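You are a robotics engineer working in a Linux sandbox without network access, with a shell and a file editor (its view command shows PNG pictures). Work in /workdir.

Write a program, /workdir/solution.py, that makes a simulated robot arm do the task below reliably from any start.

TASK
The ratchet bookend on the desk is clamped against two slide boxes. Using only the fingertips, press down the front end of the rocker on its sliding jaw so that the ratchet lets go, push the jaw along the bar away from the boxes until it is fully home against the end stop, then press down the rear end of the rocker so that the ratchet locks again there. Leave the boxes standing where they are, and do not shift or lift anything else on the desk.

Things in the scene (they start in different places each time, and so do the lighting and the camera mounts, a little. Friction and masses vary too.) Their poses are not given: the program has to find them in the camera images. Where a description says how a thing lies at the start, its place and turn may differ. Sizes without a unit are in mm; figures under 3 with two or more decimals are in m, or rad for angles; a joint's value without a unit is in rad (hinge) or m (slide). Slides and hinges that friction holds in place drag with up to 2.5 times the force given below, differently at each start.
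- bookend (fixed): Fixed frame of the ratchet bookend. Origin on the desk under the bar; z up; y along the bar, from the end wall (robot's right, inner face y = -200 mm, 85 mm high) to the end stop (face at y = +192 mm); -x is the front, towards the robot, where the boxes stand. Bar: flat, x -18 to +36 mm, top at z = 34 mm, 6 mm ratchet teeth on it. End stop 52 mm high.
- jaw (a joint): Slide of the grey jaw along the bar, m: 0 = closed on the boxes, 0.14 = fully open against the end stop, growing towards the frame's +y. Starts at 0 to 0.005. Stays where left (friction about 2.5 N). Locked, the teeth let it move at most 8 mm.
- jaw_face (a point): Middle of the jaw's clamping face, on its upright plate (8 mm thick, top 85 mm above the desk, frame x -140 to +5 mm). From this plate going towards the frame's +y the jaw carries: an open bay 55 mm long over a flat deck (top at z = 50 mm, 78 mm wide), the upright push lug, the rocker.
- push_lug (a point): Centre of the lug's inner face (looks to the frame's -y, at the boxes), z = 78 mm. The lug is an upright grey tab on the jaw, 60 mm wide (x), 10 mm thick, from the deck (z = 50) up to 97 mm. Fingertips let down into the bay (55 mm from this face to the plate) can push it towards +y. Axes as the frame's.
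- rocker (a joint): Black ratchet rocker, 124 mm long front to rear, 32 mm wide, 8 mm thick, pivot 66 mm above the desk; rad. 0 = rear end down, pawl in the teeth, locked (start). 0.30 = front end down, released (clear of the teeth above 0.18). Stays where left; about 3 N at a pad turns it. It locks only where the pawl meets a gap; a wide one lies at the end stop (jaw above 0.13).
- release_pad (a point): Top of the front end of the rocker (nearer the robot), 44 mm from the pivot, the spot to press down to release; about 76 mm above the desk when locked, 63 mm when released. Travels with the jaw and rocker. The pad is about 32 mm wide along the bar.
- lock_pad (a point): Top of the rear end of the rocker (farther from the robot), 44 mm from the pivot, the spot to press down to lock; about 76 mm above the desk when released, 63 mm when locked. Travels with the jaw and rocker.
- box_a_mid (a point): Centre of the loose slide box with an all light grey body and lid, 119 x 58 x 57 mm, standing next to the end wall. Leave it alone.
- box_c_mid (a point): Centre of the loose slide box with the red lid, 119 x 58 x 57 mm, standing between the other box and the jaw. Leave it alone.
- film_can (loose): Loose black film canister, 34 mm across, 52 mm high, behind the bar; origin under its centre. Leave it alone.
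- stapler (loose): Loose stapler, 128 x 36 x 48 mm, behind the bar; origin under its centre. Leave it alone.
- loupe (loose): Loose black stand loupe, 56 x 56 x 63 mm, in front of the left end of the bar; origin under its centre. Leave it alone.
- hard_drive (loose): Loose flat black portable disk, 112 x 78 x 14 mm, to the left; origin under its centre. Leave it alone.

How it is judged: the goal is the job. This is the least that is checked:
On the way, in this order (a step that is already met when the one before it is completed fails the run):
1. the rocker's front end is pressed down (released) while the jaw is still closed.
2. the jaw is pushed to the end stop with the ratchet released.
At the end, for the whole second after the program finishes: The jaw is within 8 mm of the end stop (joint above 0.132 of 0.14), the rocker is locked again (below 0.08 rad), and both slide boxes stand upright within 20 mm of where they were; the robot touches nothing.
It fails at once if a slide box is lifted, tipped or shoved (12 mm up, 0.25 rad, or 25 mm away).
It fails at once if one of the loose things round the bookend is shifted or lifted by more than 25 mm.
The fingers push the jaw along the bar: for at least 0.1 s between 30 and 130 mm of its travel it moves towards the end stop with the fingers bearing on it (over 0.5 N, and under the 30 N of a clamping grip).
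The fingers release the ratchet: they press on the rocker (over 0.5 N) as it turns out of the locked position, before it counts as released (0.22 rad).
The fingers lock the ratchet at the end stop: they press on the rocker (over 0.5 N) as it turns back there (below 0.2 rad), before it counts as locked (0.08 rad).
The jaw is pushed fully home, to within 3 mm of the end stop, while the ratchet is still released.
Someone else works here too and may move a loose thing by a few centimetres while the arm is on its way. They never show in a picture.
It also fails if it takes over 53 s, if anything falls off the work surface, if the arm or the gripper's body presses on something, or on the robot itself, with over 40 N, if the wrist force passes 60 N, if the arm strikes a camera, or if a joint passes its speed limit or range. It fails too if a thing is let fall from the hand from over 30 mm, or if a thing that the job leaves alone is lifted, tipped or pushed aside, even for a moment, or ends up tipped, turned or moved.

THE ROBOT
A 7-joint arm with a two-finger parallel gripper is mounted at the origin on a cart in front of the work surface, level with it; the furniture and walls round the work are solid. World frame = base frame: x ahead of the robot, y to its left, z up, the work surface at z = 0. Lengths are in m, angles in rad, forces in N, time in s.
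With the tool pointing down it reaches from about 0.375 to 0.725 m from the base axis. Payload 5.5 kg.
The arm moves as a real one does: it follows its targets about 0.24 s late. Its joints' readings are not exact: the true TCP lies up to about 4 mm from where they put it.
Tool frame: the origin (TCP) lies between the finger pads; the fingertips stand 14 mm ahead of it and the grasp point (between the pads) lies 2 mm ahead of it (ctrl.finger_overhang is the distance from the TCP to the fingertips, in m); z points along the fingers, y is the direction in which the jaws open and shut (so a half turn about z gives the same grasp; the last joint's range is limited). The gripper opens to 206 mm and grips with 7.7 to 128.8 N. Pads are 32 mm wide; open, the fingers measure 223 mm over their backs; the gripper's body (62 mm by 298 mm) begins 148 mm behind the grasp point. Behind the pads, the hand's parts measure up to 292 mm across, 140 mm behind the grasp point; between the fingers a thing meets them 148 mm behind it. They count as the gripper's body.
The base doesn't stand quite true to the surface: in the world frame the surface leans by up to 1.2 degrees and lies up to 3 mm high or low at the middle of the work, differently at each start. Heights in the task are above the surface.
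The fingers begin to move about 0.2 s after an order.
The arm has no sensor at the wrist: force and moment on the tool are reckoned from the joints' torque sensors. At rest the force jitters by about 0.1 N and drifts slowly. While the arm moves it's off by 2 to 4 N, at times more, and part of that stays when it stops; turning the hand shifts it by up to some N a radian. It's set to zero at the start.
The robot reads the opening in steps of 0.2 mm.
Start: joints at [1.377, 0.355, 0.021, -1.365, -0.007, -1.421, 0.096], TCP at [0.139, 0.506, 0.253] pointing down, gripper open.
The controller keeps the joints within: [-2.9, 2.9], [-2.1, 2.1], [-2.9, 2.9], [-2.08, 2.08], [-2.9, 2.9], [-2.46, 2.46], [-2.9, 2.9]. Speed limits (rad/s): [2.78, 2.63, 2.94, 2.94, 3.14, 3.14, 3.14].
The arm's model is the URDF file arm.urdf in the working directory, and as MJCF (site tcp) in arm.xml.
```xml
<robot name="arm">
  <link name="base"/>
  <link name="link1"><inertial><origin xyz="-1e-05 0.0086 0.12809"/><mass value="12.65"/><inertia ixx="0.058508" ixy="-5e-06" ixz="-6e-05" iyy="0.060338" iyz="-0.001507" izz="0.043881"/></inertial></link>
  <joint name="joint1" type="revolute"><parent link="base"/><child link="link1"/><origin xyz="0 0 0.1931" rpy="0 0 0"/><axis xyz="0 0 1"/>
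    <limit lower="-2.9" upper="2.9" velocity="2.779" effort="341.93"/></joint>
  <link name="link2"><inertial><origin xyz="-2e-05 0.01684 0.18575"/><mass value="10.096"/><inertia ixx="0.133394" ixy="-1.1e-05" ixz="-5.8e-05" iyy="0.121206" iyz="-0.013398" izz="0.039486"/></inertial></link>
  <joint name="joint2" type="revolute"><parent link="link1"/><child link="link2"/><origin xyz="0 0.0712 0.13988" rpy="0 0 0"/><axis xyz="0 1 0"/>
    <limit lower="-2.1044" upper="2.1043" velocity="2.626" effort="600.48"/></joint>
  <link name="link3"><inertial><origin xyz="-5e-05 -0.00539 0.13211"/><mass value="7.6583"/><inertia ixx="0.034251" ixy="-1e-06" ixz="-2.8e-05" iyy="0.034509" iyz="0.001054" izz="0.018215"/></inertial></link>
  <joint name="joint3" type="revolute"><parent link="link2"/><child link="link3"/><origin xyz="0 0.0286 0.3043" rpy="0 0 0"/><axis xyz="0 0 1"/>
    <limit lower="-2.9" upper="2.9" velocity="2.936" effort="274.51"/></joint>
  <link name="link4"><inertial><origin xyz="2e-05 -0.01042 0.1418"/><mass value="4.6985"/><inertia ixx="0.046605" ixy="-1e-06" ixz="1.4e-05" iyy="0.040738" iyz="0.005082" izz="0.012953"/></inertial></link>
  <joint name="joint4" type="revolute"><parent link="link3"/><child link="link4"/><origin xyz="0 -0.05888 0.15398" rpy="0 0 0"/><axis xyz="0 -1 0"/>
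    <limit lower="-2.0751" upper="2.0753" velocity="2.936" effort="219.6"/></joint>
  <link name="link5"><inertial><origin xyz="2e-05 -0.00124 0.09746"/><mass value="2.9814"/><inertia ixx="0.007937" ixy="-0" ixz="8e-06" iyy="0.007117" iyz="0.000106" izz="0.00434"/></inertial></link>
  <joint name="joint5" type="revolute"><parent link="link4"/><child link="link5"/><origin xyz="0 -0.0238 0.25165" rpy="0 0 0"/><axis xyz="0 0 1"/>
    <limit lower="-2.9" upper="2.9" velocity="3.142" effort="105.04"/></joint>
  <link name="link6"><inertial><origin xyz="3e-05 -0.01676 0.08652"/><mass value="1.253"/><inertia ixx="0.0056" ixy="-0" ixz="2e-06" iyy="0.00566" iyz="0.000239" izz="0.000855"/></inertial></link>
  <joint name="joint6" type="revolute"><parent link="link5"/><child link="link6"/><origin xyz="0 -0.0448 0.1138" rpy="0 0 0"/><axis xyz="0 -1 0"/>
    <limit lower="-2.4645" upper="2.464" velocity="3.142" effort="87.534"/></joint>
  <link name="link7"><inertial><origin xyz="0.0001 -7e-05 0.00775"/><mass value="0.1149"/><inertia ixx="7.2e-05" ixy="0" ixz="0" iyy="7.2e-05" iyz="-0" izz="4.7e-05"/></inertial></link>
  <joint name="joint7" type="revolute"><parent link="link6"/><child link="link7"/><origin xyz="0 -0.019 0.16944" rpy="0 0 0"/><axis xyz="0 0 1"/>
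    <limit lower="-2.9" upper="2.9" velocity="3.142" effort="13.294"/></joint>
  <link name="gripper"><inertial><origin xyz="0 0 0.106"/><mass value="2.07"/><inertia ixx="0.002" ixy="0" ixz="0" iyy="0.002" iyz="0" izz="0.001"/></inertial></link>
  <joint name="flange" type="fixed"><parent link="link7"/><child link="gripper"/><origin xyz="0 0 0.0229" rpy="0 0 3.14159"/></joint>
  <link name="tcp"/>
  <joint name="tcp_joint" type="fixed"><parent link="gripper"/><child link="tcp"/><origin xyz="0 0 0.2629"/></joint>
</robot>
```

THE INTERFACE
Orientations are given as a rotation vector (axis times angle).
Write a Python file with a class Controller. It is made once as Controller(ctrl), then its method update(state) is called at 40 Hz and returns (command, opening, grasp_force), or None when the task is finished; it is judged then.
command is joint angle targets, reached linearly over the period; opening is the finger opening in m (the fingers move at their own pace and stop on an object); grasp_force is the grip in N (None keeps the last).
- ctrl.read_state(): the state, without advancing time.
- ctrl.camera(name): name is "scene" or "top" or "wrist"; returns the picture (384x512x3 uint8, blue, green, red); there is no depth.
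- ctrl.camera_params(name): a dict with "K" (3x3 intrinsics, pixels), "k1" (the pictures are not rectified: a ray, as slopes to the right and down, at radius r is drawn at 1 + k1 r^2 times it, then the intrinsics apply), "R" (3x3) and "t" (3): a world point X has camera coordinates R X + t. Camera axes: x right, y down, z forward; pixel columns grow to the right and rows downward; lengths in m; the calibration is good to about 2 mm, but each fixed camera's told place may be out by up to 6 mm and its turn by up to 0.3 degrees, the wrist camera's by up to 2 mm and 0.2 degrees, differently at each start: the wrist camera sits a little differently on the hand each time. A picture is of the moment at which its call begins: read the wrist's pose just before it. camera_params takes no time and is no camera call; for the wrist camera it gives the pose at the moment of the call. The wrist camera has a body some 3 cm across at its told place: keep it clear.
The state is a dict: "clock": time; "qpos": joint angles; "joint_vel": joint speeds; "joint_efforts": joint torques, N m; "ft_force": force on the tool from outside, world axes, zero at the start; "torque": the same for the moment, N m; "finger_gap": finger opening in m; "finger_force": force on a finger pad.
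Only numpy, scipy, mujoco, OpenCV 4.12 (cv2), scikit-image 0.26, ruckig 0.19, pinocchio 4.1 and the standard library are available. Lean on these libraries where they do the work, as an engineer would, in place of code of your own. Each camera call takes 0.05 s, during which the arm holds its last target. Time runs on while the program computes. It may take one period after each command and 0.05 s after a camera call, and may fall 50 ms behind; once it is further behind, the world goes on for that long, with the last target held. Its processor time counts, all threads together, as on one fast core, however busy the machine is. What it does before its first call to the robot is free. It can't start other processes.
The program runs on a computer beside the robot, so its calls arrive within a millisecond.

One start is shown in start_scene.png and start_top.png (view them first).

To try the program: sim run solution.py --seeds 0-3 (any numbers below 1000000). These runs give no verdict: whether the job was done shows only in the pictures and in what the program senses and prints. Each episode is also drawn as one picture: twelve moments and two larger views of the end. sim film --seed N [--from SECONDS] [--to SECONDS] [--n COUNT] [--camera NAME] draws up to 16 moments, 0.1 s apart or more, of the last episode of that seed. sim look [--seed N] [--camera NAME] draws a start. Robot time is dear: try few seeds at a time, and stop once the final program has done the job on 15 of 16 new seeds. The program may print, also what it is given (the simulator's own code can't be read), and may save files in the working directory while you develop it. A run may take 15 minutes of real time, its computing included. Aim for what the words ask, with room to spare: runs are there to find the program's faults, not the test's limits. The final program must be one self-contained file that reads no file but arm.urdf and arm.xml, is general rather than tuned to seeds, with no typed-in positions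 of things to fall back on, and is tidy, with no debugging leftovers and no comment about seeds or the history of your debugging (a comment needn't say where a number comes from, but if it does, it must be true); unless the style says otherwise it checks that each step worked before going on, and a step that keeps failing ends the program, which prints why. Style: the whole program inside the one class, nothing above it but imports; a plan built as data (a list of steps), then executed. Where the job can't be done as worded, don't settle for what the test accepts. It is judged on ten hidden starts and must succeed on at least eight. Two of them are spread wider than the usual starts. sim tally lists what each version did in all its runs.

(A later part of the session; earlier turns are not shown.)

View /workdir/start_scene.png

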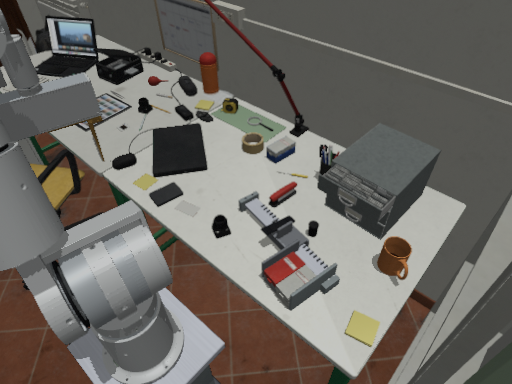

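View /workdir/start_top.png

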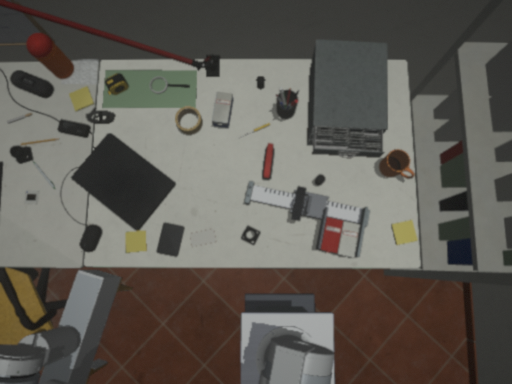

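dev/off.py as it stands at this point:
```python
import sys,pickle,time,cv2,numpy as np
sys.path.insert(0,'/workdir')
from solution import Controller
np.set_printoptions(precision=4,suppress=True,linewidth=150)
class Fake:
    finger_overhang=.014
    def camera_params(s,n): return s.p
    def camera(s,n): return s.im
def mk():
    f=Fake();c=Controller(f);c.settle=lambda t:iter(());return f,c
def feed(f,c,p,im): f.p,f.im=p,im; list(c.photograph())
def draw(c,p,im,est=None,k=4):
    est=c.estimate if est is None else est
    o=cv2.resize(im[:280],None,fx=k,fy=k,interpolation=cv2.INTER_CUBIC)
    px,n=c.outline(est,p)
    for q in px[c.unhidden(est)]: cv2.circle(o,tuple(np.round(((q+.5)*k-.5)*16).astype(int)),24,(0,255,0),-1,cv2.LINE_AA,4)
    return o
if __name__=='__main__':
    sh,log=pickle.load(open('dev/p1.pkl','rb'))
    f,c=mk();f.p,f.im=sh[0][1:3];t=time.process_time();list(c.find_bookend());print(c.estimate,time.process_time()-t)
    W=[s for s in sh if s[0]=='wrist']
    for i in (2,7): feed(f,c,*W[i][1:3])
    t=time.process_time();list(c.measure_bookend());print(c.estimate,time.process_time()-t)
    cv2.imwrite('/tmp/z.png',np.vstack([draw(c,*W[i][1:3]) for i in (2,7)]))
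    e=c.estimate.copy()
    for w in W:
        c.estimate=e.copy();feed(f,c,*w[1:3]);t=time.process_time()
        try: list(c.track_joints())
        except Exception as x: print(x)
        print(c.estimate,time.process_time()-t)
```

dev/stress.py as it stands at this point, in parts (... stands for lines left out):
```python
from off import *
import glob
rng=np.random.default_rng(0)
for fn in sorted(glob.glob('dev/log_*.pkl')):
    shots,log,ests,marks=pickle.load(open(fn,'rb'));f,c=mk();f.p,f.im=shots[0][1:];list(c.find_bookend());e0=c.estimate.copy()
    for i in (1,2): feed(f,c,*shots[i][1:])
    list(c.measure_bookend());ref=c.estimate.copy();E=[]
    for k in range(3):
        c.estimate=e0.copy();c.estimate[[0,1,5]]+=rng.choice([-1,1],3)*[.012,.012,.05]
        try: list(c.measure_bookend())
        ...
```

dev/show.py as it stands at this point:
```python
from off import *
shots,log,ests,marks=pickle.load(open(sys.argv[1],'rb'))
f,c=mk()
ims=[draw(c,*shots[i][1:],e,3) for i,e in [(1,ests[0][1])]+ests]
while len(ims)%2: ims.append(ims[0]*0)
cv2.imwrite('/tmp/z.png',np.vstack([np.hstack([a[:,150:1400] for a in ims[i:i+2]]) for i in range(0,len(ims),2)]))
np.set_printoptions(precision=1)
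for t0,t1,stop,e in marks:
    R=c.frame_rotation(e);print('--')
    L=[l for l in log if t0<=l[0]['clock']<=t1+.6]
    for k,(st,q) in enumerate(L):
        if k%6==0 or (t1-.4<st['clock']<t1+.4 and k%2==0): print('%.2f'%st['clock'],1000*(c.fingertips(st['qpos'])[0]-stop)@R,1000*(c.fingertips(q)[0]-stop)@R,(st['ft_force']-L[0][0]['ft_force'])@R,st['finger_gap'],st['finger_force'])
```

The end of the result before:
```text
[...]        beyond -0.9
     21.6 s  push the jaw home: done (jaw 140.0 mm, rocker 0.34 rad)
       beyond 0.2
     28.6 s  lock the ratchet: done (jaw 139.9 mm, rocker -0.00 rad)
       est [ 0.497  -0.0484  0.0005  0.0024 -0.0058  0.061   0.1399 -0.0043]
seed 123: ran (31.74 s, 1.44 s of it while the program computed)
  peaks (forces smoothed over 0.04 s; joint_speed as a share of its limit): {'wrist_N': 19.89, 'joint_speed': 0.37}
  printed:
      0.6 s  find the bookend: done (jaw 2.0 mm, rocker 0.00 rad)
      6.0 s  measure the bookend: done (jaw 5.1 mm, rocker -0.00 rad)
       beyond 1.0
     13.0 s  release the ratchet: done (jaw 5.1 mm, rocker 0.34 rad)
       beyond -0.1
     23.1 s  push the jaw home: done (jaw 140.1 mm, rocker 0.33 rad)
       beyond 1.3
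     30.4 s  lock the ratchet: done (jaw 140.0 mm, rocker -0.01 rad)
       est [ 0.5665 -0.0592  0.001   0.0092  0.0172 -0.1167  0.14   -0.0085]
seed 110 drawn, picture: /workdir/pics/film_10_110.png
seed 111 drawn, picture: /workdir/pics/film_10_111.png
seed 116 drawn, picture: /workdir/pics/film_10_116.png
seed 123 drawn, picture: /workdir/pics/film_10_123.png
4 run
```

```bash
cd /workdir; cat solution.py > dev/f.py; cat >> dev/f.py <<'E'

_B = Controller
class Controller(_B):
    np_, nq = 0, 0
    def press_to_stop(s, p):
        s.np_ += 1
        if s.np_ > 1: yield from _B.press_to_stop(s, p)
    def stroke(s, stop, speed, acceleration):
        g = _B.stroke(s, stop, speed, acceleration)
        if speed > .03 and s.nq == 0:
            s.nq = 1
            for k in range(95): yield next(g)
            s.STOP_FORCE = 1.0
        r = yield from g
        s.STOP_FORCE = 14.0
        return r
E
sim run dev/f.py --seeds 106; sim film --seed 111 --from 7 --to 29 --n 16 --camera wrist
```

```text
seed 106: ran (40.63 s, 0.93 s of it while the program computed)
  peaks (forces smoothed over 0.04 s; joint_speed as a share of its limit): {'wrist_N': 22.58, 'joint_speed': 0.38}
  printed:
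      0.5 s  find the bookend: done (jaw 2.0 mm, rocker 0.00 rad)
      5.4 s  measure the bookend: done (jaw 5.4 mm, rocker -0.00 rad)
    'release the ratchet', attempt 1: the rocker is seen at 0.005, not in 0.22 to inf.
     16.2 s  release the ratchet: done (jaw 5.4 mm, rocker 0.31 rad)
    'push the jaw home', attempt 1: the jaw stuck 70 mm short of the end stop.
     31.9 s  push the jaw home: done (jaw 140.1 mm, rocker 0.31 rad)
     39.3 s  lock the ratchet: done (jaw 140.1 mm, rocker -0.00 rad)
seed 106 drawn, picture: /workdir/pics/film_11_106.png
1 run
picture: /workdir/pics/part_0_111.png
```

View /workdir/pics/part_0_111.png

```bash
cd /workdir; cat solution.py
```

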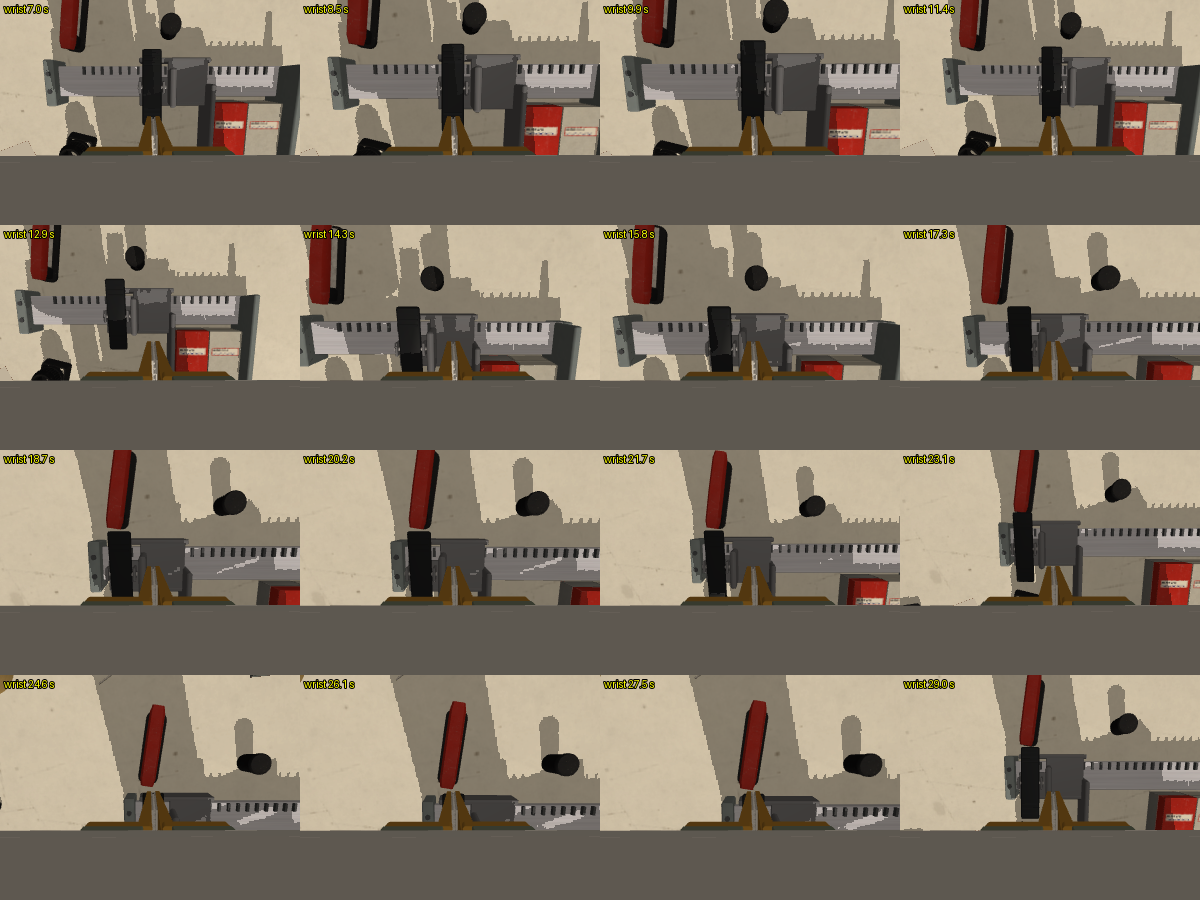

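```text
import itertools

import cv2
import mujoco
import numpy as np
from scipy.ndimage import map_coordinates
from scipy.optimize import least_squares
from scipy.spatial.transform import Rotation


class Controller:
    """Releases the ratchet bookend, pushes its jaw home and locks it there.

    The top camera finds the bookend; an edge model fitted to wrist pictures then gives its
    pose, the jaw's travel and the rocker's angle. The shut fingertips do the work in guarded
    strokes, and a new picture checks each one. Lengths in m, angles in rad, forces in N.
    """

    class StepFailed(Exception):
        """A step did not do what it should; the message says why."""

    PERIOD = 0.025
    TIME_LIMIT = 50.0
    ATTEMPTS = 3
    GRIP = 20.0
    STOP_FORCE = 14.0        # more than the rocker or the jaw ever needs to move
    GUARD_FORCE = 22.0       # the same for the wrist's force, which is far less exact

    # Bookend, in its own frame. Parts of the jaw are given with the jaw closed.
    JAW_TRAVEL = 0.14
    LUG_FACE_Y = -0.015
    PIVOT = np.array([0.0, 0.023, 0.066])
    ROCKER_TRAVEL = 0.30
    RED_LID = np.array([-0.082, -0.112, 0.057])

    # Fingertip places, in the jaw's frame.
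    CLEAR_Z = 0.120          # above every part of the bookend
    PAD_X = 0.052            # the 32 mm wide tips cover the pad and keep a long lever
    PAD_UP_Z = 0.079         # where the tips meet a raised end of the rocker
    PAD_DOWN_Z = 0.0645      # where they stand when that end is right down
    BAY_Y = LUG_FACE_Y - 0.024
    PUSH_Z = 0.077
    PUSH_Y = LUG_FACE_Y - 0.008   # the back of a finger bears on the lug

    # The estimate: the frame's place and turn, then the jaw's and the rocker's joint.
    X, Y, Z, ROLL, PITCH, YAW, JAW, ROCKER = range(8)

    def __init__(self, ctrl):
        self.ctrl = ctrl
        self.model = mujoco.MjModel.from_xml_path("arm.xml")
        self.data = mujoco.MjData(self.model)
        self.edges = self.build_edges()
        self.estimate = None
        self.pictures = []
        self.state = None
        self.command = None
        self.script = self.execute(self.build_plan())

    def update(self, state):
        self.state = state
        if self.command is None:
            self.command = np.array(state["qpos"], float)
        if next(self.script, "finished") == "finished":
            return None
        return self.command.copy(), 0.0, self.GRIP

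    # ------------------------------------------------------------------ plan

    def build_plan(self):
        """The steps: their actions (method, arguments), the ranges in which the bookend's
        joints must be seen afterwards, and what to do before trying again."""
        rocker_y = self.PIVOT[1]
        lookout = (-0.050, self.BAY_Y, 0.135)
        inspect = [(self.move, lookout), (self.photograph,), (self.track_joints,)]
        regroup = [(self.withdraw,)] + inspect

        def press(x):
            return [(self.move, (x, rocker_y, self.CLEAR_Z)),
                    (self.move, (x, rocker_y, self.PAD_UP_Z + 0.008)),
                    (self.press_to_stop, (x, rocker_y, self.PAD_DOWN_Z)),
                    (self.move, (x, rocker_y, self.CLEAR_Z))]

        push = [(self.move, (0.0, self.BAY_Y, self.CLEAR_Z)),
                (self.move, (0.0, self.BAY_Y, self.PUSH_Z)),
                (self.push_to_stop, (0.0, self.PUSH_Y + self.JAW_TRAVEL, self.PUSH_Z)),
                (self.move, (0.0, self.BAY_Y, self.PUSH_Z)),
                (self.move, (0.0, self.BAY_Y, self.CLEAR_Z))]
        survey = [(self.swing, (-0.105, 0.0, 0.190)), (self.photograph,),
                  (self.move, lookout), (self.photograph,), (self.measure_bookend,)]
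        return [
            {"name": "find the bookend", "actions": [(self.find_bookend,)],
             "expect": {}, "recover": []},
            {"name": "measure the bookend", "actions": survey,
             "expect": {"jaw": (-0.005, 0.010)}, "recover": []},
            {"name": "release the ratchet", "actions": press(-self.PAD_X) + inspect,
             "expect": {"rocker": (0.22, np.inf)}, "recover": regroup},
            {"name": "push the jaw home", "actions": push + inspect,
             "expect": {"jaw": (0.137, np.inf), "rocker": (0.18, np.inf)}, "recover": regroup},
            {"name": "lock the ratchet", "actions": press(self.PAD_X) + inspect,
             "expect": {"jaw": (0.134, np.inf), "rocker": (-np.inf, 0.08)}, "recover": regroup},
        ]

    def execute(self, plan):
        for step in plan:
            for attempt in range(self.ATTEMPTS):
                try:
                    yield from self.perform((step["recover"] if attempt else []) + step["actions"])
                    self.check(step["expect"])
                    break
                except self.StepFailed as why:
                    print(f"'{step['name']}', attempt {attempt + 1}: {why}.")
            else:
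                print(f"Stopped: '{step['name']}' keeps failing.")
                yield from self.withdraw()
                return
            print(f"{self.state['clock']:5.1f} s  {step['name']}: done (jaw "
                  f"{1000 * self.estimate[self.JAW]:.1f} mm, rocker {self.estimate[self.ROCKER]:.2f} rad)")

    def perform(self, actions):
        for action, *arguments in actions:
            for _ in action(*arguments):
                if self.state["clock"] > self.TIME_LIMIT:
                    raise self.StepFailed("out of time")
                yield

    def check(self, expected):
        seen = {"jaw": self.estimate[self.JAW], "rocker": self.estimate[self.ROCKER]}
        for joint, (low, high) in expected.items():
            if not low <= seen[joint] <= high:
                raise self.StepFailed(f"the {joint} is seen at {seen[joint]:.3f}, not in {low} to {high}")

    # ------------------------------------------------------------------ arm

    def fingertips(self, joints):
        """Place of the fingertips and the tool's rotation, in the world."""
        self.data.qpos[:] = joints
        mujoco.mj_kinematics(self.model, self.data)
        site = self.data.site("tcp")
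        rotation = site.xmat.reshape(3, 3).copy()
        return site.xpos + self.ctrl.finger_overhang * rotation[:, 2], rotation

    def solve_joints(self, tips, rotation):
        """Joints near the present command that give the pose; the elbow's swivel stays put."""
        joints = self.command.copy()
        jacobian = np.zeros((6, 7))
        for _ in range(60):
            place, turn = self.fingertips(joints)
            error = np.r_[tips - place, Rotation.from_matrix(rotation @ turn.T).as_rotvec()]
            if np.abs(error).max() < 1e-5:
                if np.all(np.abs(joints) < self.model.jnt_range[:, 1] - 0.02):
                    return joints
                break
            mujoco.mj_comPos(self.model, self.data)
            mujoco.mj_jac(self.model, self.data, jacobian[:3], jacobian[3:], place,
                          self.model.body("gripper").id)
            jacobian[:, 2] = 0.0
            change = jacobian.T @ np.linalg.solve(jacobian @ jacobian.T + 1e-6 * np.eye(6), error)
            joints += change * min(1.0, 0.3 / np.abs(change).max())
        raise self.StepFailed(f"the arm cannot reach {np.round(tips, 3)}")

    def frame_rotation(self, estimate):
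        return Rotation.from_euler("xyz", estimate[self.ROLL:self.YAW + 1]).as_matrix()

    def hand_rotation(self):
        """Fingers square to the desk, thin side along the bar, camera to the rear."""
        return self.frame_rotation(self.estimate) @ np.diag([1.0, -1.0, -1.0])

    def on_frame(self, point):
        return self.estimate[:3] + self.frame_rotation(self.estimate) @ point

    def on_jaw(self, point):
        return self.on_frame(np.add(point, (0.0, self.estimate[self.JAW], 0.0)))

    def ease(self, duration):
        """Minimum-jerk shares of a move, one for each period."""
        u = np.linspace(0.0, 1.0, int(np.ceil(duration / self.PERIOD)) + 1)[1:]
        return u ** 3 * (10.0 - 15.0 * u + 6.0 * u ** 2)

    def settle(self, tolerance):
        """Waits until the fingertips are within the tolerance of their command."""
        goal = self.fingertips(self.command)[0]
        for _ in range(int(2.0 / self.PERIOD)):
            if np.linalg.norm(self.fingertips(self.state["qpos"])[0] - goal) < tolerance:
                return
            yield
        raise self.StepFailed("the arm does not get to its target")

    def swing(self, point):
        """Long move in joint space to a point in the jaw's frame, high above the desk."""
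        start = self.command
        goal = self.solve_joints(self.on_jaw(point), self.hand_rotation())
        for share in self.ease(0.8 + 1.2 * np.abs(goal - start).max()):
            self.command = start + share * (goal - start)
            yield

    def line(self, goal, rotation):
        """Commands a straight move of the fingertips."""
        start, start_rotation = self.fingertips(self.command)
        turn = Rotation.from_matrix(rotation @ start_rotation.T).as_rotvec()
        for share in self.ease(0.25 + 2.0 * np.sqrt(np.linalg.norm(goal - start))):
            self.command = self.solve_joints(
                start + share * (goal - start),
                Rotation.from_rotvec(share * turn).as_matrix() @ start_rotation)
            yield

    def move(self, point):
        """Straight move to a point in the jaw's frame; it halts if the fingers meet anything."""
        was_free = False
        for _ in itertools.chain(self.line(self.on_jaw(point), self.hand_rotation()), self.settle(0.003)):
            touching = self.tip_force() > 2.0
            if touching and was_free:
                self.command = np.array(self.state["qpos"], float)
                raise self.StepFailed("the fingers met something on the way")
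            was_free = not touching
            yield

    def withdraw(self):
        """Lifts the fingertips straight up, if they are among the bookend's parts."""
        if self.estimate is None:
            return
        tips, rotation = self.fingertips(self.state["qpos"])
        rise = self.CLEAR_Z - (tips - self.estimate[:3]) @ self.frame_rotation(self.estimate)[:, 2]
        if rise > 0.005:
            self.command = np.array(self.state["qpos"], float)
            yield from self.line(tips - rise * rotation[:, 2], rotation)
            for _ in range(12):
                yield

    # ------------------------------------------------------------------ contact

    def tip_force(self):
        """Load on the two shut fingers together; the reading is for one."""
        return 2.0 * self.state["finger_force"]

    def stroke(self, stop, speed, acceleration):
        """Drives the fingertips at an expected stop, creeping over the last stretch.

        Eases off once they bear firmly on something, and returns how far beyond the expected
        stop they are then, or None if they overrun it.
        """
        creep, creep_zone, overrun, give = 0.005, 0.003, 0.008, 0.010
        yield from self.settle(0.0015)
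        idle_force = np.array(self.state["ft_force"])
        start, rotation = self.fingertips(self.command)
        length = np.linalg.norm(stop - start)
        direction = (stop - start) / length
        travel, reached, pace, loaded = 0.0, 0.0, 0.0, 0
        while reached < length + overrun and travel < length + overrun + give:
            pace = min(pace + acceleration * self.PERIOD, speed,
                       max(creep, 3.0 * (length - creep_zone - travel)))
            travel += pace * self.PERIOD
            self.command = self.solve_joints(start + travel * direction, rotation)
            yield
            reached = (self.fingertips(self.state["qpos"])[0] - start) @ direction
            firm = (self.tip_force() > self.STOP_FORCE
                    or (idle_force - self.state["ft_force"]) @ direction > self.GUARD_FORCE)
            loaded = loaded + 1 if firm else 0
            if loaded == 2:
                self.command = self.solve_joints(start + (reached - 0.002) * direction, rotation)
                yield
                return reached - length
        return None

    def press_to_stop(self, point):
        beyond = yield from self.stroke(self.on_jaw(point), speed=0.015, acceleration=0.15)
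        if beyond is None:
            raise self.StepFailed("the fingertips did not feel the rocker's stop")
        if beyond < -0.007:
            raise self.StepFailed(f"the rocker stuck {-1000 * beyond:.0f} mm short of its stop")

    def push_to_stop(self, point):
        beyond = yield from self.stroke(self.on_frame(point), speed=0.05, acceleration=0.05)
        felt = self.JAW_TRAVEL + min(beyond or 0.0, 0.0)
        self.estimate[self.JAW] = max(self.estimate[self.JAW], felt)
        if beyond is None or beyond < -0.008:
            yield from self.move((0.0, self.BAY_Y, self.PUSH_Z))
            raise self.StepFailed("the fingertips did not feel the end stop" if beyond is None else
                                  f"the jaw stuck {-1000 * beyond:.0f} mm short of the end stop")

    # ------------------------------------------------------------------ vision

    def project(self, camera, points):
        local = points @ np.asarray(camera["R"]).T + camera["t"]
        slopes = local[..., :2] / local[..., 2:]
        slopes = slopes * (1.0 + camera["k1"] * np.sum(slopes ** 2, axis=-1, keepdims=True))
        intrinsics = np.asarray(camera["K"])
        return slopes @ intrinsics[:2, :2].T + intrinsics[:2, 2]

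    def find_bookend(self):
        """Matches the pattern of red lid and black rocker against a plan view from the top camera."""
        cell, corner, shape = 0.003, np.array([0.20, -0.55]), (250, 366)
        camera = self.ctrl.camera_params("top")
        picture = self.ctrl.camera("top").astype(np.float32)
        grid = corner + cell * np.moveaxis(np.indices(shape), 0, -1)
        pixels = self.project(camera, np.dstack([grid, np.full(shape, 0.062)])).astype(np.float32)
        plan = cv2.remap(picture, pixels, None, cv2.INTER_LINEAR, borderMode=cv2.BORDER_REPLICATE)
        value = plan.max(axis=2) + 1.0
        red = np.clip(4.0 * (plan[..., 2] - plan[..., :2].max(axis=2)) / value - 0.4, 0.0, 1.0)
        dark = np.clip(1.5 - 1.7 * value / np.percentile(value, 75), 0.0, 1.0)
        offsets = cell * (np.moveaxis(np.indices((141, 141)), 0, -1) - 70.0)

        def contrast(feature, local, centre, half_size):
            """Mean of the feature in a rectangle less its mean in a band around it."""
            outside = (np.abs(local - centre[:2]) - half_size).max(axis=2)
            inner, band = outside < 0.0, (outside > 0.0) & (outside < 0.015)
            kernel = inner / inner.sum() - band / band.sum()
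            return np.maximum(cv2.filter2D(feature, -1, kernel.astype(np.float32)), 0.0)

        matches = []
        for yaw in np.radians(np.arange(-75.0, 76.0, 3.0)):
            local = offsets @ Rotation.from_euler("z", yaw).as_matrix()[:2, :2]
            score = np.sqrt(contrast(red, local, self.RED_LID, (0.0595, 0.029))
                            * contrast(dark, local, self.PIVOT, (0.062, 0.016)))
            best = np.unravel_index(score.argmax(), shape)
            matches.append((score[best], *grid[best], yaw))
        score, x, y, yaw = max(matches)
        yield
        if score < 0.25:
            raise self.StepFailed(f"the top camera shows no bookend (best match {score:.2f})")
        self.estimate = np.array([x, y, 0.0, 0.0, 0.0, yaw, 0.002, 0.0])

    def build_edges(self):
        """Sample points on those edges of the bookend that are darker inside than outside.

        Each is the top of an upright side; a camera that sees that side finds the outline
        'drop' lower down. Parts: 0 frame, 1 jaw, 2 rocker (about its pivot, lying level).
        """
        sides = [
            # part, outward normal, ends (x, y), top, drop, samples
            (0, (0, -1), (-0.014, 0.192), (0.032, 0.192), 0.034, 0.0, 12),      # bar at the end stop
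            (0, (0, 1), (-0.024, 0.210), (0.040, 0.210), 0.051, 0.0, 16),       # back of the end stop
            (0, (1, 0), (0.046, 0.195), (0.046, 0.207), 0.051, 0.0, 4),
            (0, (-1, 0), (-0.034, 0.195), (-0.034, 0.207), 0.051, 0.0, 4),
            (0, (0, -1), (-0.100, -0.210), (0.030, -0.210), 0.084, 0.0, 24),    # back of the end wall
            (1, (1, 0), (0.050, -0.073), (0.050, -0.009), 0.049, 0.0, 20),      # rear of the deck
            (1, (0, -1), (-0.014, -0.077), (0.000, -0.077), 0.084, 0.0, 5),     # clamping face
            (2, (0, 1), (-0.058, 0.016), (0.058, 0.016), 0.001, 0.002, 28),   # rocker, edges rounded
            (2, (0, -1), (-0.058, -0.016), (0.058, -0.016), 0.001, 0.002, 28),
            (2, (1, 0), (0.0625, -0.012), (0.0625, 0.012), 0.001, 0.002, 16),
            (2, (-1, 0), (-0.0615, -0.012), (-0.0615, 0.012), 0.001, 0.002, 16),
        ]
        for y in -0.174 + 0.016 * np.arange(21):                                # teeth
            sides += [(0, (0, 1), (0.025, y + 0.002), (0.033, y + 0.002), 0.040, 0.006, 2),
                      (0, (0, -1), (0.025, y - 0.002), (0.033, y - 0.002), 0.040, 0.006, 2),
                      (0, (-1, 0), (0.022, y), (0.022, y), 0.040, 0.006, 1),
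                      (0, (1, 0), (0.036, y), (0.036, y), 0.040, 0.006, 1)]
        rows = [(part, (*normal, 0.0), (*point, top), drop)
                for part, normal, first, last, top, drop, samples in sides
                for point in np.linspace(first, last, samples)]
        return dict(zip(("part", "normal", "point", "drop"), map(np.array, zip(*rows))))

    def outline(self, estimate, camera):
        """Pixels of the edge samples and their outward normals in the picture."""
        part = self.edges["part"]
        points, normals = self.edges["point"].copy(), self.edges["normal"].copy()
        drops = np.outer(self.edges["drop"], (0.0, 0.0, -1.0))
        rocker = part == 2
        tilt = Rotation.from_euler("y", self.ROCKER_TRAVEL / 2 - estimate[self.ROCKER]).as_matrix()
        for vectors in (points, normals, drops):
            vectors[rocker] = vectors[rocker] @ tilt.T
        points[rocker] += self.PIVOT
        points[part > 0, 1] += estimate[self.JAW]
        rotation = self.frame_rotation(estimate)
        eye = (-np.asarray(camera["R"]).T @ camera["t"] - estimate[:3]) @ rotation
        points += drops * (np.sum((eye - points) * normals, axis=1, keepdims=True) > 0.0)
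        pixels = self.project(camera, points @ rotation.T + estimate[:3])
        outward = self.project(camera, (points + 0.001 * normals) @ rotation.T + estimate[:3]) - pixels
        return pixels, outward / np.linalg.norm(outward, axis=1, keepdims=True)

    def unhidden(self, estimate):
        """Which edge samples the jaw leaves in view."""
        _, y, z = self.edges["point"].T
        y = y - estimate[self.JAW]
        return (self.edges["part"] > 0) | (z > 0.045) | (y < -0.087) | (y > 0.065)

    def photograph(self):
        """Keeps a wrist picture, as its camera and the gradient of its log brightness."""
        yield from self.settle(0.0008)
        camera = self.ctrl.camera_params("wrist")
        brightness = np.log(self.ctrl.camera("wrist").mean(axis=2) + 25.0)
        smooth = cv2.GaussianBlur(brightness, (0, 0), 0.9)
        self.pictures.append((camera, np.gradient(smooth)[::-1]))

    def edge_strength(self, gradient, pixels, outward):
        """How fast the picture brightens outwards at the pixels."""
        where = [pixels[..., 1], pixels[..., 0]]
        return sum(map_coordinates(gradient[k], where, order=1) * outward[..., k] for k in (0, 1))

    def search(self, pictures, options):
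        """Moves the estimate to the combination of options (index: values) that meets most edges."""
        def support(estimate):
            strengths = [self.edge_strength(gradient, *self.outline(estimate, camera))
                         for camera, gradient in pictures]
            return np.sum(np.clip(strengths, 0.0, 0.1) * self.unhidden(estimate))

        candidates = np.tile(self.estimate, (np.prod([len(v) for v in options.values()]), 1))
        candidates[:, list(options)] = list(itertools.product(*options.values()))
        self.estimate = max(candidates, key=support)

    def align(self, pictures):
        """Finds the frame's place and turn near the top camera's estimate."""
        camera, gradient = pictures[0]
        shifts = np.moveaxis(np.indices((41, 41)) - 20.0, 0, -1).reshape(-1, 1, 2)
        matches = []
        for turn in np.radians(np.arange(-6.0, 6.1, 0.5)):
            estimate = self.estimate.copy()
            estimate[self.YAW] += turn
            pixels, outward = (a[self.unhidden(estimate)] for a in self.outline(estimate, camera))
            support = np.clip(self.edge_strength(gradient, pixels + shifts, outward), 0.0, 0.1).sum(axis=1)
            matches.append((support.max(), turn, *shifts[support.argmax(), 0]))
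        _, turn, *shift = max(matches)
        centre = self.on_frame((0.0, 0.0, 0.05))
        origin, *steps = self.project(camera, centre + np.array([[0, 0, 0], [0.01, 0, 0], [0, 0.01, 0]]))
        self.estimate[:2] += 0.01 * np.linalg.solve(np.transpose(steps - origin), shift)
        self.estimate[self.YAW] += turn

    def fit(self, pictures, prior, spread):
        """Refines the estimate on the nearest edges; fails if too few agree with it."""
        for reach in (4.0, 3.0, 2.0):
            steps = np.arange(-reach, reach + 0.1, 0.25)
            matches = []
            for camera, gradient in pictures:
                pixels, outward = self.outline(self.estimate, camera)
                profile = self.edge_strength(gradient, pixels + steps[:, None, None] * outward, outward)
                peak = np.zeros(profile.shape, bool)
                peak[1:-1] = (profile[1:-1] >= np.maximum(profile[:-2], profile[2:])) & (profile[1:-1] > 0.03)
                best = np.argmax(peak * profile * np.exp(-(steps[:, None] / reach) ** 2), axis=0)
                found = peak.any(axis=0) & self.unhidden(self.estimate)
                matches.append((camera, pixels + steps[best, None] * outward, outward, found))

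            def misses(estimate):
                return [np.sum((self.outline(estimate, camera)[0] - seen) * outward, axis=1)
                        for camera, seen, outward, _ in matches]

            found = np.array([match[-1] for match in matches])
            self.estimate = least_squares(
                lambda estimate: np.r_[np.array(misses(estimate))[found], (estimate - prior) / spread],
                self.estimate, x_scale=spread, loss="soft_l1", f_scale=0.5, max_nfev=8).x
        agree = found & (np.abs(misses(self.estimate)) < 1.2)
        for name, chosen in (("frame", self.edges["part"] == 0), ("rocker", self.edges["part"] == 2)):
            share = agree[:, chosen & self.unhidden(self.estimate)].mean()
            if share < 0.4:
                self.estimate = prior
                raise self.StepFailed(f"only {share:.0%} of the {name}'s edges are seen where expected")

    def measure_bookend(self):
        """Fits the frame and both joints to the two latest wrist pictures."""
        pictures = self.pictures[-2:]
        self.align(pictures)
        yield
        self.fit(pictures, self.estimate.copy(),
                 np.array([0.01, 0.01, 0.003, 0.008, 0.008, 0.05, 0.005, 0.05]))
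        yield

    def track_joints(self):
        """Finds both joints afresh in the latest wrist picture; the frame may give a little."""
        pictures = self.pictures[-1:]
        self.search(pictures, {self.JAW: np.arange(-0.002, self.JAW_TRAVEL + 0.003, 0.002),
                               self.ROCKER: np.linspace(0.0, self.ROCKER_TRAVEL, 5)})
        yield
        self.fit(pictures, self.estimate.copy(),
                 np.array([0.001, 0.001, 0.0002, 0.001, 0.001, 0.002, 0.01, 0.3]))
        yield
```

```bash
cd /workdir; python3 - <<'E'
s=open('solution.py').read()
def rep(a,b):
    global s
    assert a in s,a
    s=s.replace(a,b)
rep('''        for name, chosen in (("frame", self.edges["part"] == 0), ("rocker", self.edges["part"] == 2)):
            share = agree[:, chosen & self.unhidden(self.estimate)].mean()
''','''        pixels = np.array([match[1] for match in matches])
        size = pictures[0][1][0].shape[::-1]
        in_view = np.all((pixels > 0) & (pixels < size), axis=2) & self.unhidden(self.estimate)
        for name, part in (("frame", 0), ("rocker", 2)):
            chosen = in_view & (self.edges["part"] == part)
            share = agree[chosen].sum() / max(chosen.sum(), 1)
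''')
rep("28),   # rocker, edges rounded","28),     # rocker, edges rounded")
rep("    def align(self, pictures):","    def align(self, camera, gradient):")
rep("        camera, gradient = pictures[0]\n","")
rep("self.align(pictures)","self.align(*pictures[0])")
open('solution.py','w').write(s)
E
mkdir -p /tmp/s; sed 's/^            if share < 0.4:/            print(name[0],round(share,2),end=" ")\n&/' solution.py > /tmp/s/solution.py
cat > /tmp/s/t.py <<'E'
import solution,sys
sys.path.insert(1,'/workdir/dev')
from off import *
import glob
for fn in sorted(glob.glob('dev/log_*.pkl')):
    shots,log,ests,marks=pickle.load(open(fn,'rb'));f,c=mk();f.p,f.im=shots[0][1:];list(c.find_bookend())
    for i in (1,2): feed(f,c,*shots[i][1:])
    list(c.measure_bookend())
    for i in range(3,6): feed(f,c,*shots[i][1:]);list(c.track_joints())
    print('| max moving tip force',[round(np.percentile([2*l[0]['finger_force'] for l in log if a<l[0]['clock']<b-.5],98),1) for a,b,*_ in marks])
E
python3 /tmp/s/t.py
```

```text
f 0.97 r 0.95 f 0.99 r 0.97 f 0.98 r 0.98 f 0.98 r 0.98 | max moving tip force [np.float64(4.9), np.float64(4.3), np.float64(4.3)]
f 0.96 r 0.98 f 0.98 r 0.94 f 0.98 r 0.95 f 0.99 r 0.92 | max moving tip force [np.float64(5.2), np.float64(6.8), np.float64(5.4)]
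f 0.96 r 0.91 f 0.98 r 0.94 f 0.98 r 0.97 f 1.0 r 0.97 | max moving tip force [np.float64(7.9), np.float64(3.6), np.float64(7.9)]
f 0.98 r 0.97 f 0.98 r 0.95 f 1.0 r 0.95 f 1.0 r 0.95 | max moving tip force [np.float64(6.4), np.float64(5.7), np.float64(6.5)]
f 0.95 r 0.97 f 0.97 r 0.97 f 0.98 r 0.9 f 0.97 r 0.85 | max moving tip force [np.float64(5.5), np.float64(5.5), np.float64(5.8)]
f 0.97 r 0.94 f 0.98 r 0.99 f 0.97 r 0.91 f 0.99 r 0.84 | max moving tip force [np.float64(6.0), np.float64(5.8), np.float64(5.3)]
f 0.85 r 0.97 f 0.88 r 0.99 f 0.94 r 0.99 f 0.97 r 0.99 | max moving tip force [np.float64(5.5), np.float64(4.8), np.float64(5.5)]
f 0.99 r 0.95 f 0.98 r 0.99 f 0.99 r 0.98 f 0.97 r 0.95 | max moving tip force [np.float64(7.5), np.float64(5.7), np.float64(7.9)]
```

```bash
cd /workdir; sim run solution.py --seeds 2000-2003 | grep -v "find the"; sim run solution.py --seeds 2004-2007 | grep -v "find the"
```

```text
seed 2000: ran (30.72 s, 1.17 s of it while the program computed)
  peaks (forces smoothed over 0.04 s; joint_speed as a share of its limit): {'wrist_N': 20.82, 'joint_speed': 0.33}
  printed:
      5.3 s  measure the bookend: done (jaw 1.2 mm, rocker 0.01 rad)
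     12.0 s  release the ratchet: done (jaw 1.2 mm, rocker 0.30 rad)
     21.8 s  push the jaw home: done (jaw 140.0 mm, rocker 0.32 rad)
     29.4 s  lock the ratchet: done (jaw 139.9 mm, rocker -0.03 rad)
seed 2001: ran (31.2 s, 1.97 s of it while the program computed)
  peaks (forces smoothed over 0.04 s; joint_speed as a share of its limit): {'wrist_N': 20.18, 'joint_speed': 0.37}
  printed:
      6.5 s  measure the bookend: done (jaw 1.5 mm, rocker 0.00 rad)
     13.1 s  release the ratchet: done (jaw 1.5 mm, rocker 0.31 rad)
     22.7 s  push the jaw home: done (jaw 139.9 mm, rocker 0.32 rad)
     29.9 s  lock the ratchet: done (jaw 139.8 mm, rocker 0.01 rad)
seed 2002: ran (30.71 s, 1.61 s of it while the program computed)
  peaks (forces smoothed over 0.04 s; joint_speed as a share of its limit): {'wrist_N': 20.9, 'joint_speed': 0.34}
  printed:
      5.8 s  measure the bookend: done (jaw 2.9 mm, rocker -0.01 rad)
     12.3 s  release the ratchet: done (jaw 2.9 mm, rocker 0.33 rad)
     22.1 s  push the jaw home: done (jaw 140.2 mm, rocker 0.33 rad)
     29.4 s  lock the ratchet: done (jaw 140.7 mm, rocker -0.02 rad)
seed 2003: ran (30.34 s, 1.69 s of it while the program computed)
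  peaks (forces smoothed over 0.04 s; joint_speed as a share of its limit): {'wrist_N': 20.11, 'joint_speed': 0.34}
  printed:
      6.0 s  measure the bookend: done (jaw 0.8 mm, rocker 0.00 rad)
     12.2 s  release the ratchet: done (jaw 0.9 mm, rocker 0.30 rad)
     22.0 s  push the jaw home: done (jaw 139.9 mm, rocker 0.32 rad)
     29.0 s  lock the ratchet: done (jaw 139.9 mm, rocker -0.00 rad)
seed 2000 drawn, picture: /workdir/pics/film_15_2000.png
seed 2001 drawn, picture: /workdir/pics/film_15_2001.png
seed 2002 drawn, picture: /workdir/pics/film_15_2002.png
seed 2003 drawn, picture: /workdir/pics/film_15_2003.png
4 run
seed 2004: ran (30.36 s, 1.68 s of it while the program computed)
  peaks (forces smoothed over 0.04 s; joint_speed as a share of its limit): {'wrist_N': 20.21, 'joint_speed': 0.34}
  printed:
      6.0 s  measure the bookend: done (jaw 2.5 mm, rocker -0.00 rad)
     12.2 s  release the ratchet: done (jaw 2.5 mm, rocker 0.31 rad)
     22.0 s  push the jaw home: done (jaw 140.1 mm, rocker 0.33 rad)
     29.1 s  lock the ratchet: done (jaw 140.0 mm, rocker 0.02 rad)
seed 2005: ran (31.24 s, 1.39 s of it while the program computed)
  peaks (forces smoothed over 0.04 s; joint_speed as a share of its limit): {'wrist_N': 20.03, 'joint_speed': 0.38}
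  printed:
      6.0 s  measure the bookend: done (jaw 2.1 mm, rocker -0.00 rad)
     12.6 s  release the ratchet: done (jaw 2.0 mm, rocker 0.31 rad)
     22.8 s  push the jaw home: done (jaw 140.0 mm, rocker 0.33 rad)
     29.9 s  lock the ratchet: done (jaw 140.0 mm, rocker 0.02 rad)
seed 2006: ran (31.07 s, 1.9 s of it while the program computed)
  peaks (forces smoothed over 0.04 s; joint_speed as a share of its limit): {'wrist_N': 20.5, 'joint_speed': 0.36}
  printed:
      6.2 s  measure the bookend: done (jaw 5.1 mm, rocker -0.00 rad)
     13.0 s  release the ratchet: done (jaw 5.2 mm, rocker 0.30 rad)
     22.5 s  push the jaw home: done (jaw 139.9 mm, rocker 0.32 rad)
     29.8 s  lock the ratchet: done (jaw 139.8 mm, rocker 0.01 rad)
seed 2007: ran (31.34 s, 1.84 s of it while the program computed)
  peaks (forces smoothed over 0.04 s; joint_speed as a share of its limit): {'wrist_N': 20.46, 'joint_speed': 0.37}
  printed:
      6.4 s  measure the bookend: done (jaw 2.4 mm, rocker -0.01 rad)
     12.9 s  release the ratchet: done (jaw 2.4 mm, rocker 0.30 rad)
     23.2 s  push the jaw home: done (jaw 140.0 mm, rocker 0.31 rad)
     30.0 s  lock the ratchet: done (jaw 140.0 mm, rocker -0.00 rad)
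seed 2004 drawn, picture: /workdir/pics/film_19_2004.png
seed 2005 drawn, picture: /workdir/pics/film_19_2005.png
seed 2006 drawn, picture: /workdir/pics/film_19_2006.png
seed 2007 drawn, picture: /workdir/pics/film_19_2007.png
4 run
```

```bash
cd /workdir; sim run solution.py --seeds 2008-2011 | grep -v "find the"; sim run solution.py --seeds 2012-2015 | grep -v "find the"; python3 - <<'E'
import cv2,glob,numpy as np
T=[]
for s in range(2000,2016):
    im=cv2.imread(glob.glob(f'pics/film_*_{s}.png')[0])
    a=im[20:225,60:300];b=im[470:675,960:1200];w=cv2.resize(im[675:985,:600],(397,205))
    t=np.hstack([a,b,w]);cv2.putText(t,str(s),(485,200),0,.6,(0,255,255),2);T.append(t)
cv2.imwrite('/tmp/z.png',np.vstack([np.hstack(T[i:i+2]) for i in range(0,16,2)]))
E
sim tally
```

View /tmp/z.png

```text
seed 2008: ran (31.33 s, 1.73 s of it while the program computed)
  peaks (forces smoothed over 0.04 s; joint_speed as a share of its limit): {'wrist_N': 20.78, 'joint_speed': 0.37}
  printed:
      6.2 s  measure the bookend: done (jaw 1.3 mm, rocker -0.01 rad)
     12.9 s  release the ratchet: done (jaw 1.3 mm, rocker 0.31 rad)
     22.9 s  push the jaw home: done (jaw 140.0 mm, rocker 0.33 rad)
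     30.0 s  lock the ratchet: done (jaw 140.0 mm, rocker 0.01 rad)
seed 2009: ran (31.27 s, 1.09 s of it while the program computed)
  peaks (forces smoothed over 0.04 s; joint_speed as a share of its limit): {'wrist_N': 20.63, 'joint_speed': 0.35}
  printed:
      5.3 s  measure the bookend: done (jaw 4.9 mm, rocker 0.01 rad)
     12.2 s  release the ratchet: done (jaw 4.9 mm, rocker 0.33 rad)
     22.7 s  push the jaw home: done (jaw 140.1 mm, rocker 0.34 rad)
     30.0 s  lock the ratchet: done (jaw 140.0 mm, rocker -0.01 rad)
seed 2010: ran (31.02 s, 1.68 s of it while the program computed)
  peaks (forces smoothed over 0.04 s; joint_speed as a share of its limit): {'wrist_N': 20.25, 'joint_speed': 0.35}
  printed:
      5.9 s  measure the bookend: done (jaw 5.2 mm, rocker -0.00 rad)
     12.5 s  release the ratchet: done (jaw 5.2 mm, rocker 0.31 rad)
     22.6 s  push the jaw home: done (jaw 140.0 mm, rocker 0.32 rad)
     29.7 s  lock the ratchet: done (jaw 139.9 mm, rocker -0.03 rad)
seed 2011: ran (30.87 s, 1.34 s of it while the program computed)
  peaks (forces smoothed over 0.04 s; joint_speed as a share of its limit): {'wrist_N': 20.79, 'joint_speed': 0.35}
  printed:
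      5.7 s  measure the bookend: done (jaw 3.7 mm, rocker 0.00 rad)
     12.1 s  release the ratchet: done (jaw 3.6 mm, rocker 0.29 rad)
     22.3 s  push the jaw home: done (jaw 139.9 mm, rocker 0.31 rad)
     29.6 s  lock the ratchet: done (jaw 139.7 mm, rocker -0.02 rad)
seed 2008 drawn, picture: /workdir/pics/film_23_2008.png
seed 2009 drawn, picture: /workdir/pics/film_23_2009.png
seed 2010 drawn, picture: /workdir/pics/film_23_2010.png
seed 2011 drawn, picture: /workdir/pics/film_23_2011.png
4 run
seed 2012: ran (31.28 s, 1.61 s of it while the program computed)
  peaks (forces smoothed over 0.04 s; joint_speed as a share of its limit): {'wrist_N': 21.23, 'joint_speed': 0.36}
  printed:
      5.9 s  measure the bookend: done (jaw 4.8 mm, rocker 0.00 rad)
     12.9 s  release the ratchet: done (jaw 4.8 mm, rocker 0.32 rad)
     22.6 s  push the jaw home: done (jaw 140.2 mm, rocker 0.33 rad)
     30.0 s  lock the ratchet: done (jaw 140.1 mm, rocker -0.00 rad)
seed 2013: ran (30.7 s, 1.43 s of it while the program computed)
  peaks (forces smoothed over 0.04 s; joint_speed as a share of its limit): {'wrist_N': 19.27, 'joint_speed': 0.35}
  printed:
      5.7 s  measure the bookend: done (jaw 2.8 mm, rocker 0.01 rad)
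     12.2 s  release the ratchet: done (jaw 2.8 mm, rocker 0.31 rad)
     22.3 s  push the jaw home: done (jaw 139.8 mm, rocker 0.33 rad)
     29.4 s  lock the ratchet: done (jaw 139.7 mm, rocker -0.02 rad)
seed 2014: ran (30.45 s, 1.65 s of it while the program computed)
  peaks (forces smoothed over 0.04 s; joint_speed as a share of its limit): {'wrist_N': 21.72, 'joint_speed': 0.36}
  printed:
      6.1 s  measure the bookend: done (jaw 2.9 mm, rocker 0.00 rad)
     12.2 s  release the ratchet: done (jaw 2.9 mm, rocker 0.30 rad)
     22.3 s  push the jaw home: done (jaw 139.9 mm, rocker 0.31 rad)
     29.1 s  lock the ratchet: done (jaw 139.9 mm, rocker 0.02 rad)
seed 2015: ran (31.77 s, 2.19 s of it while the program computed)
  peaks (forces smoothed over 0.04 s; joint_speed as a share of its limit): {'wrist_N': 19.68, 'joint_speed': 0.36}
  printed:
      6.6 s  measure the bookend: done (jaw 3.7 mm, rocker 0.01 rad)
     13.3 s  release the ratchet: done (jaw 3.7 mm, rocker 0.30 rad)
     23.0 s  push the jaw home: done (jaw 139.7 mm, rocker 0.32 rad)
     30.5 s  lock the ratchet: done (jaw 139.7 mm, rocker 0.00 rad)
seed 2012 drawn, picture: /workdir/pics/film_27_2012.png
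seed 2013 drawn, picture: /workdir/pics/film_27_2013.png
seed 2014 drawn, picture: /workdir/pics/film_27_2014.png
seed 2015 drawn, picture: /workdir/pics/film_27_2015.png
4 run
version 1, dev/p0.py: 1 runs, on seeds 1; peak wrist force 0 N, highest fall 0 mm, largest shift of a thing to be left alone 0 mm
version 2, dev/p1.py: 1 runs, on seeds 1; peak wrist force 3 N, highest fall 0 mm, largest shift of a thing to be left alone 0 mm
version 3, dev/t.py: 1 runs, on seeds 1; peak wrist force 20 N, highest fall 0 mm, largest shift of a thing to be left alone 0 mm
version 4, dev/t.py: 3 runs, on seeds 4-6; peak wrist force 21 N, highest fall 0 mm, largest shift of a thing to be left alone 0 mm
version 5, dev/t.py: 4 runs, on seeds 110-111,116,123; peak wrist force 21 N, highest fall 0 mm, largest shift of a thing to be left alone 0 mm
version 6, dev/f.py: 1 runs, on seeds 106; peak wrist force 23 N, highest fall 0 mm, largest shift of a thing to be left alone 0 mm
version 7, solution.py as it stands: 16 runs, on seeds 2000-2015; peak wrist force 22 N, highest fall 0 mm, largest shift of a thing to be left alone 0 mm
```

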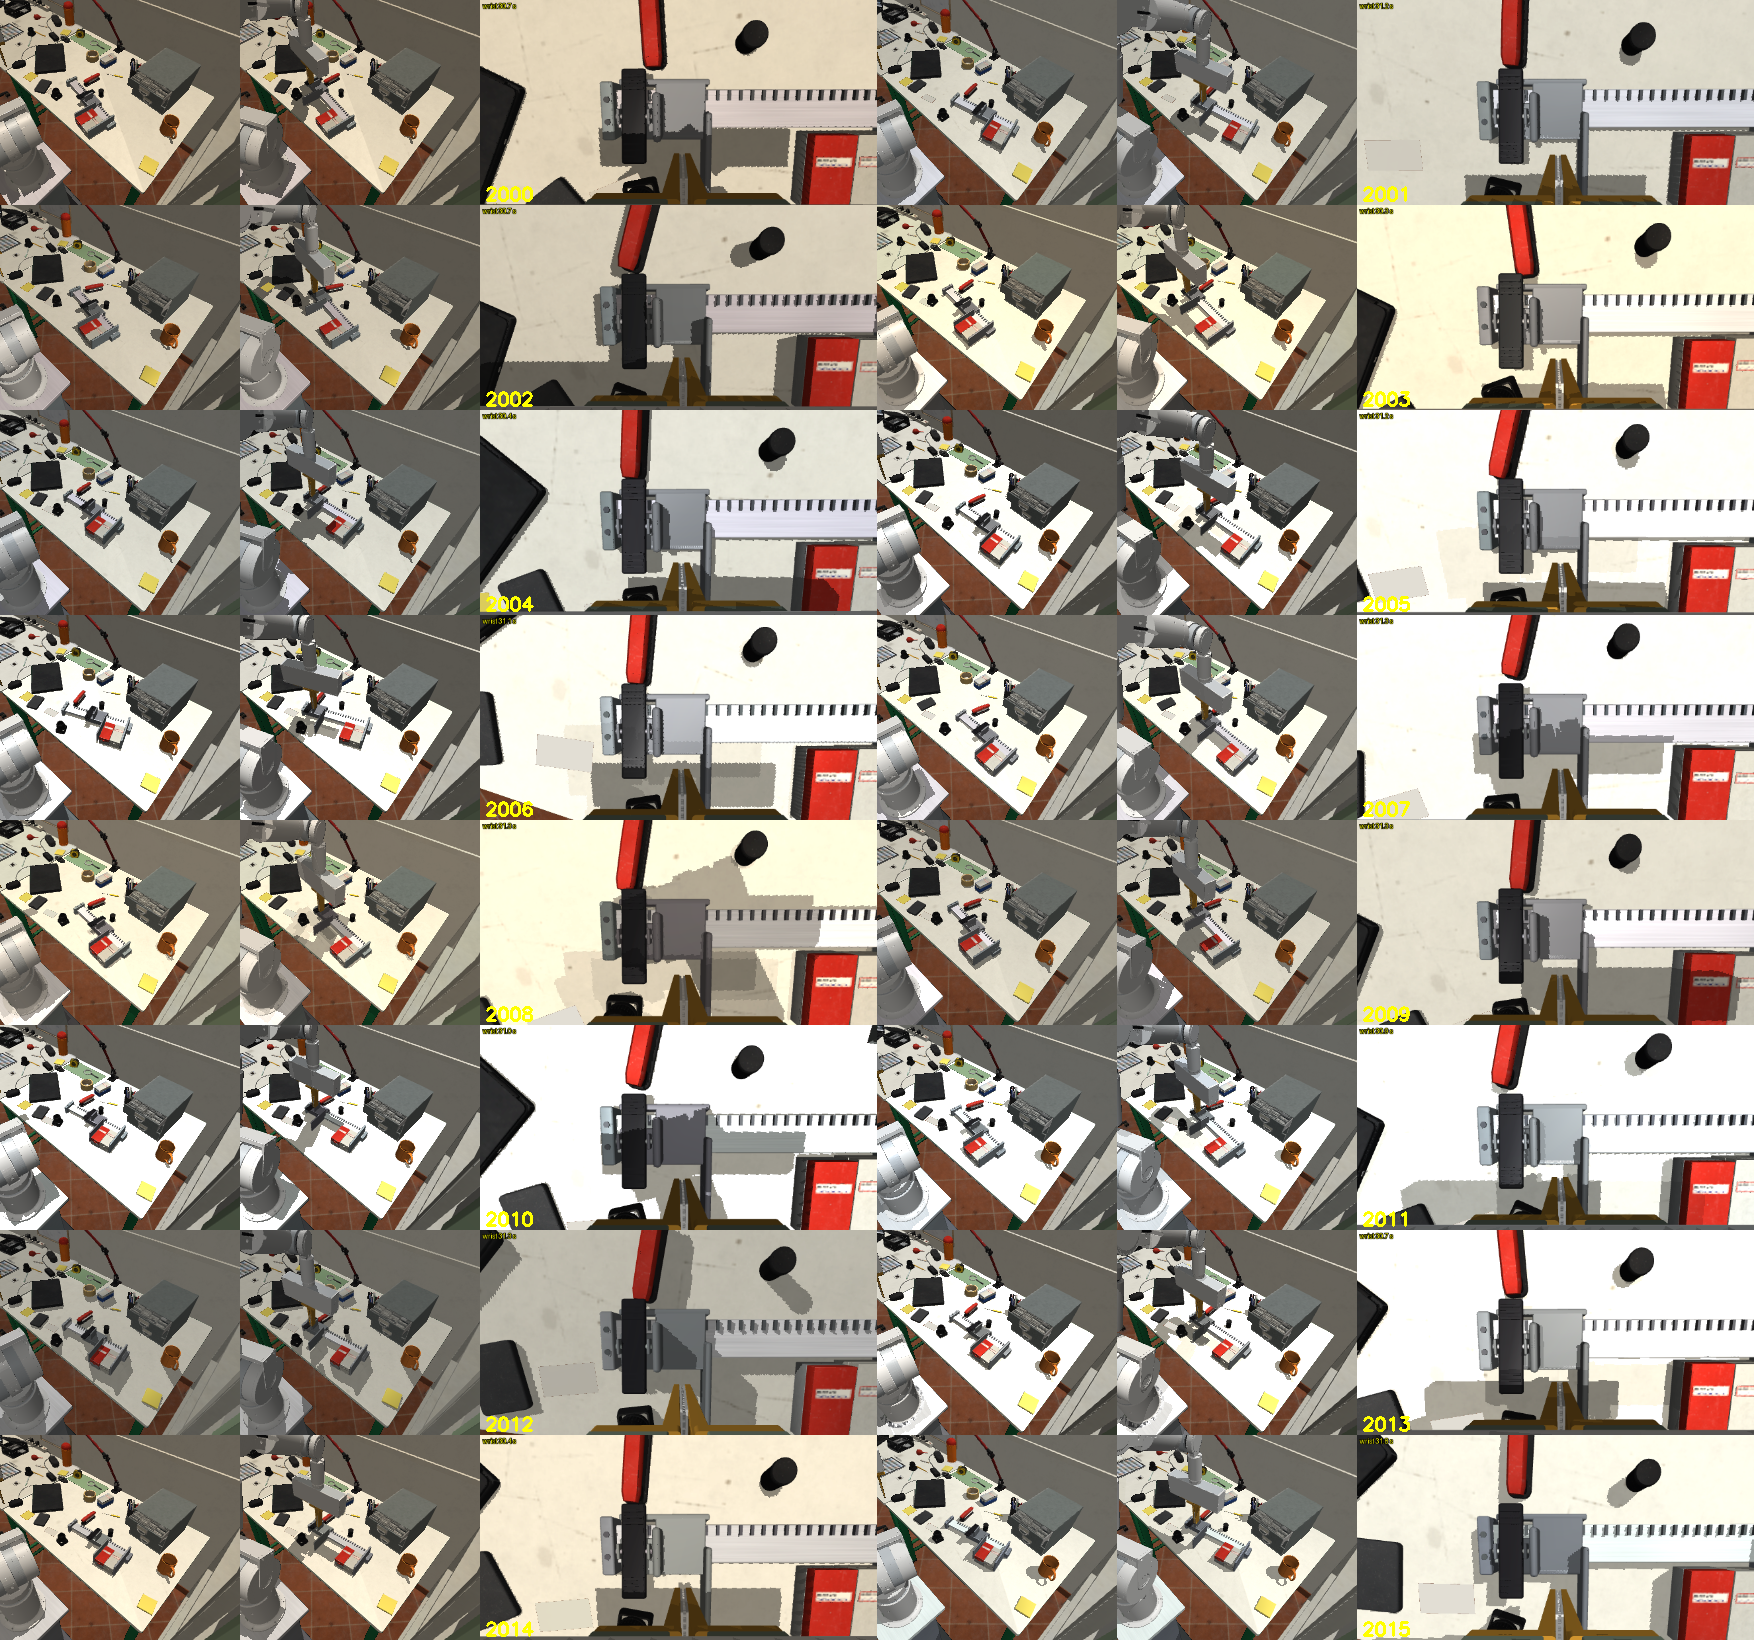

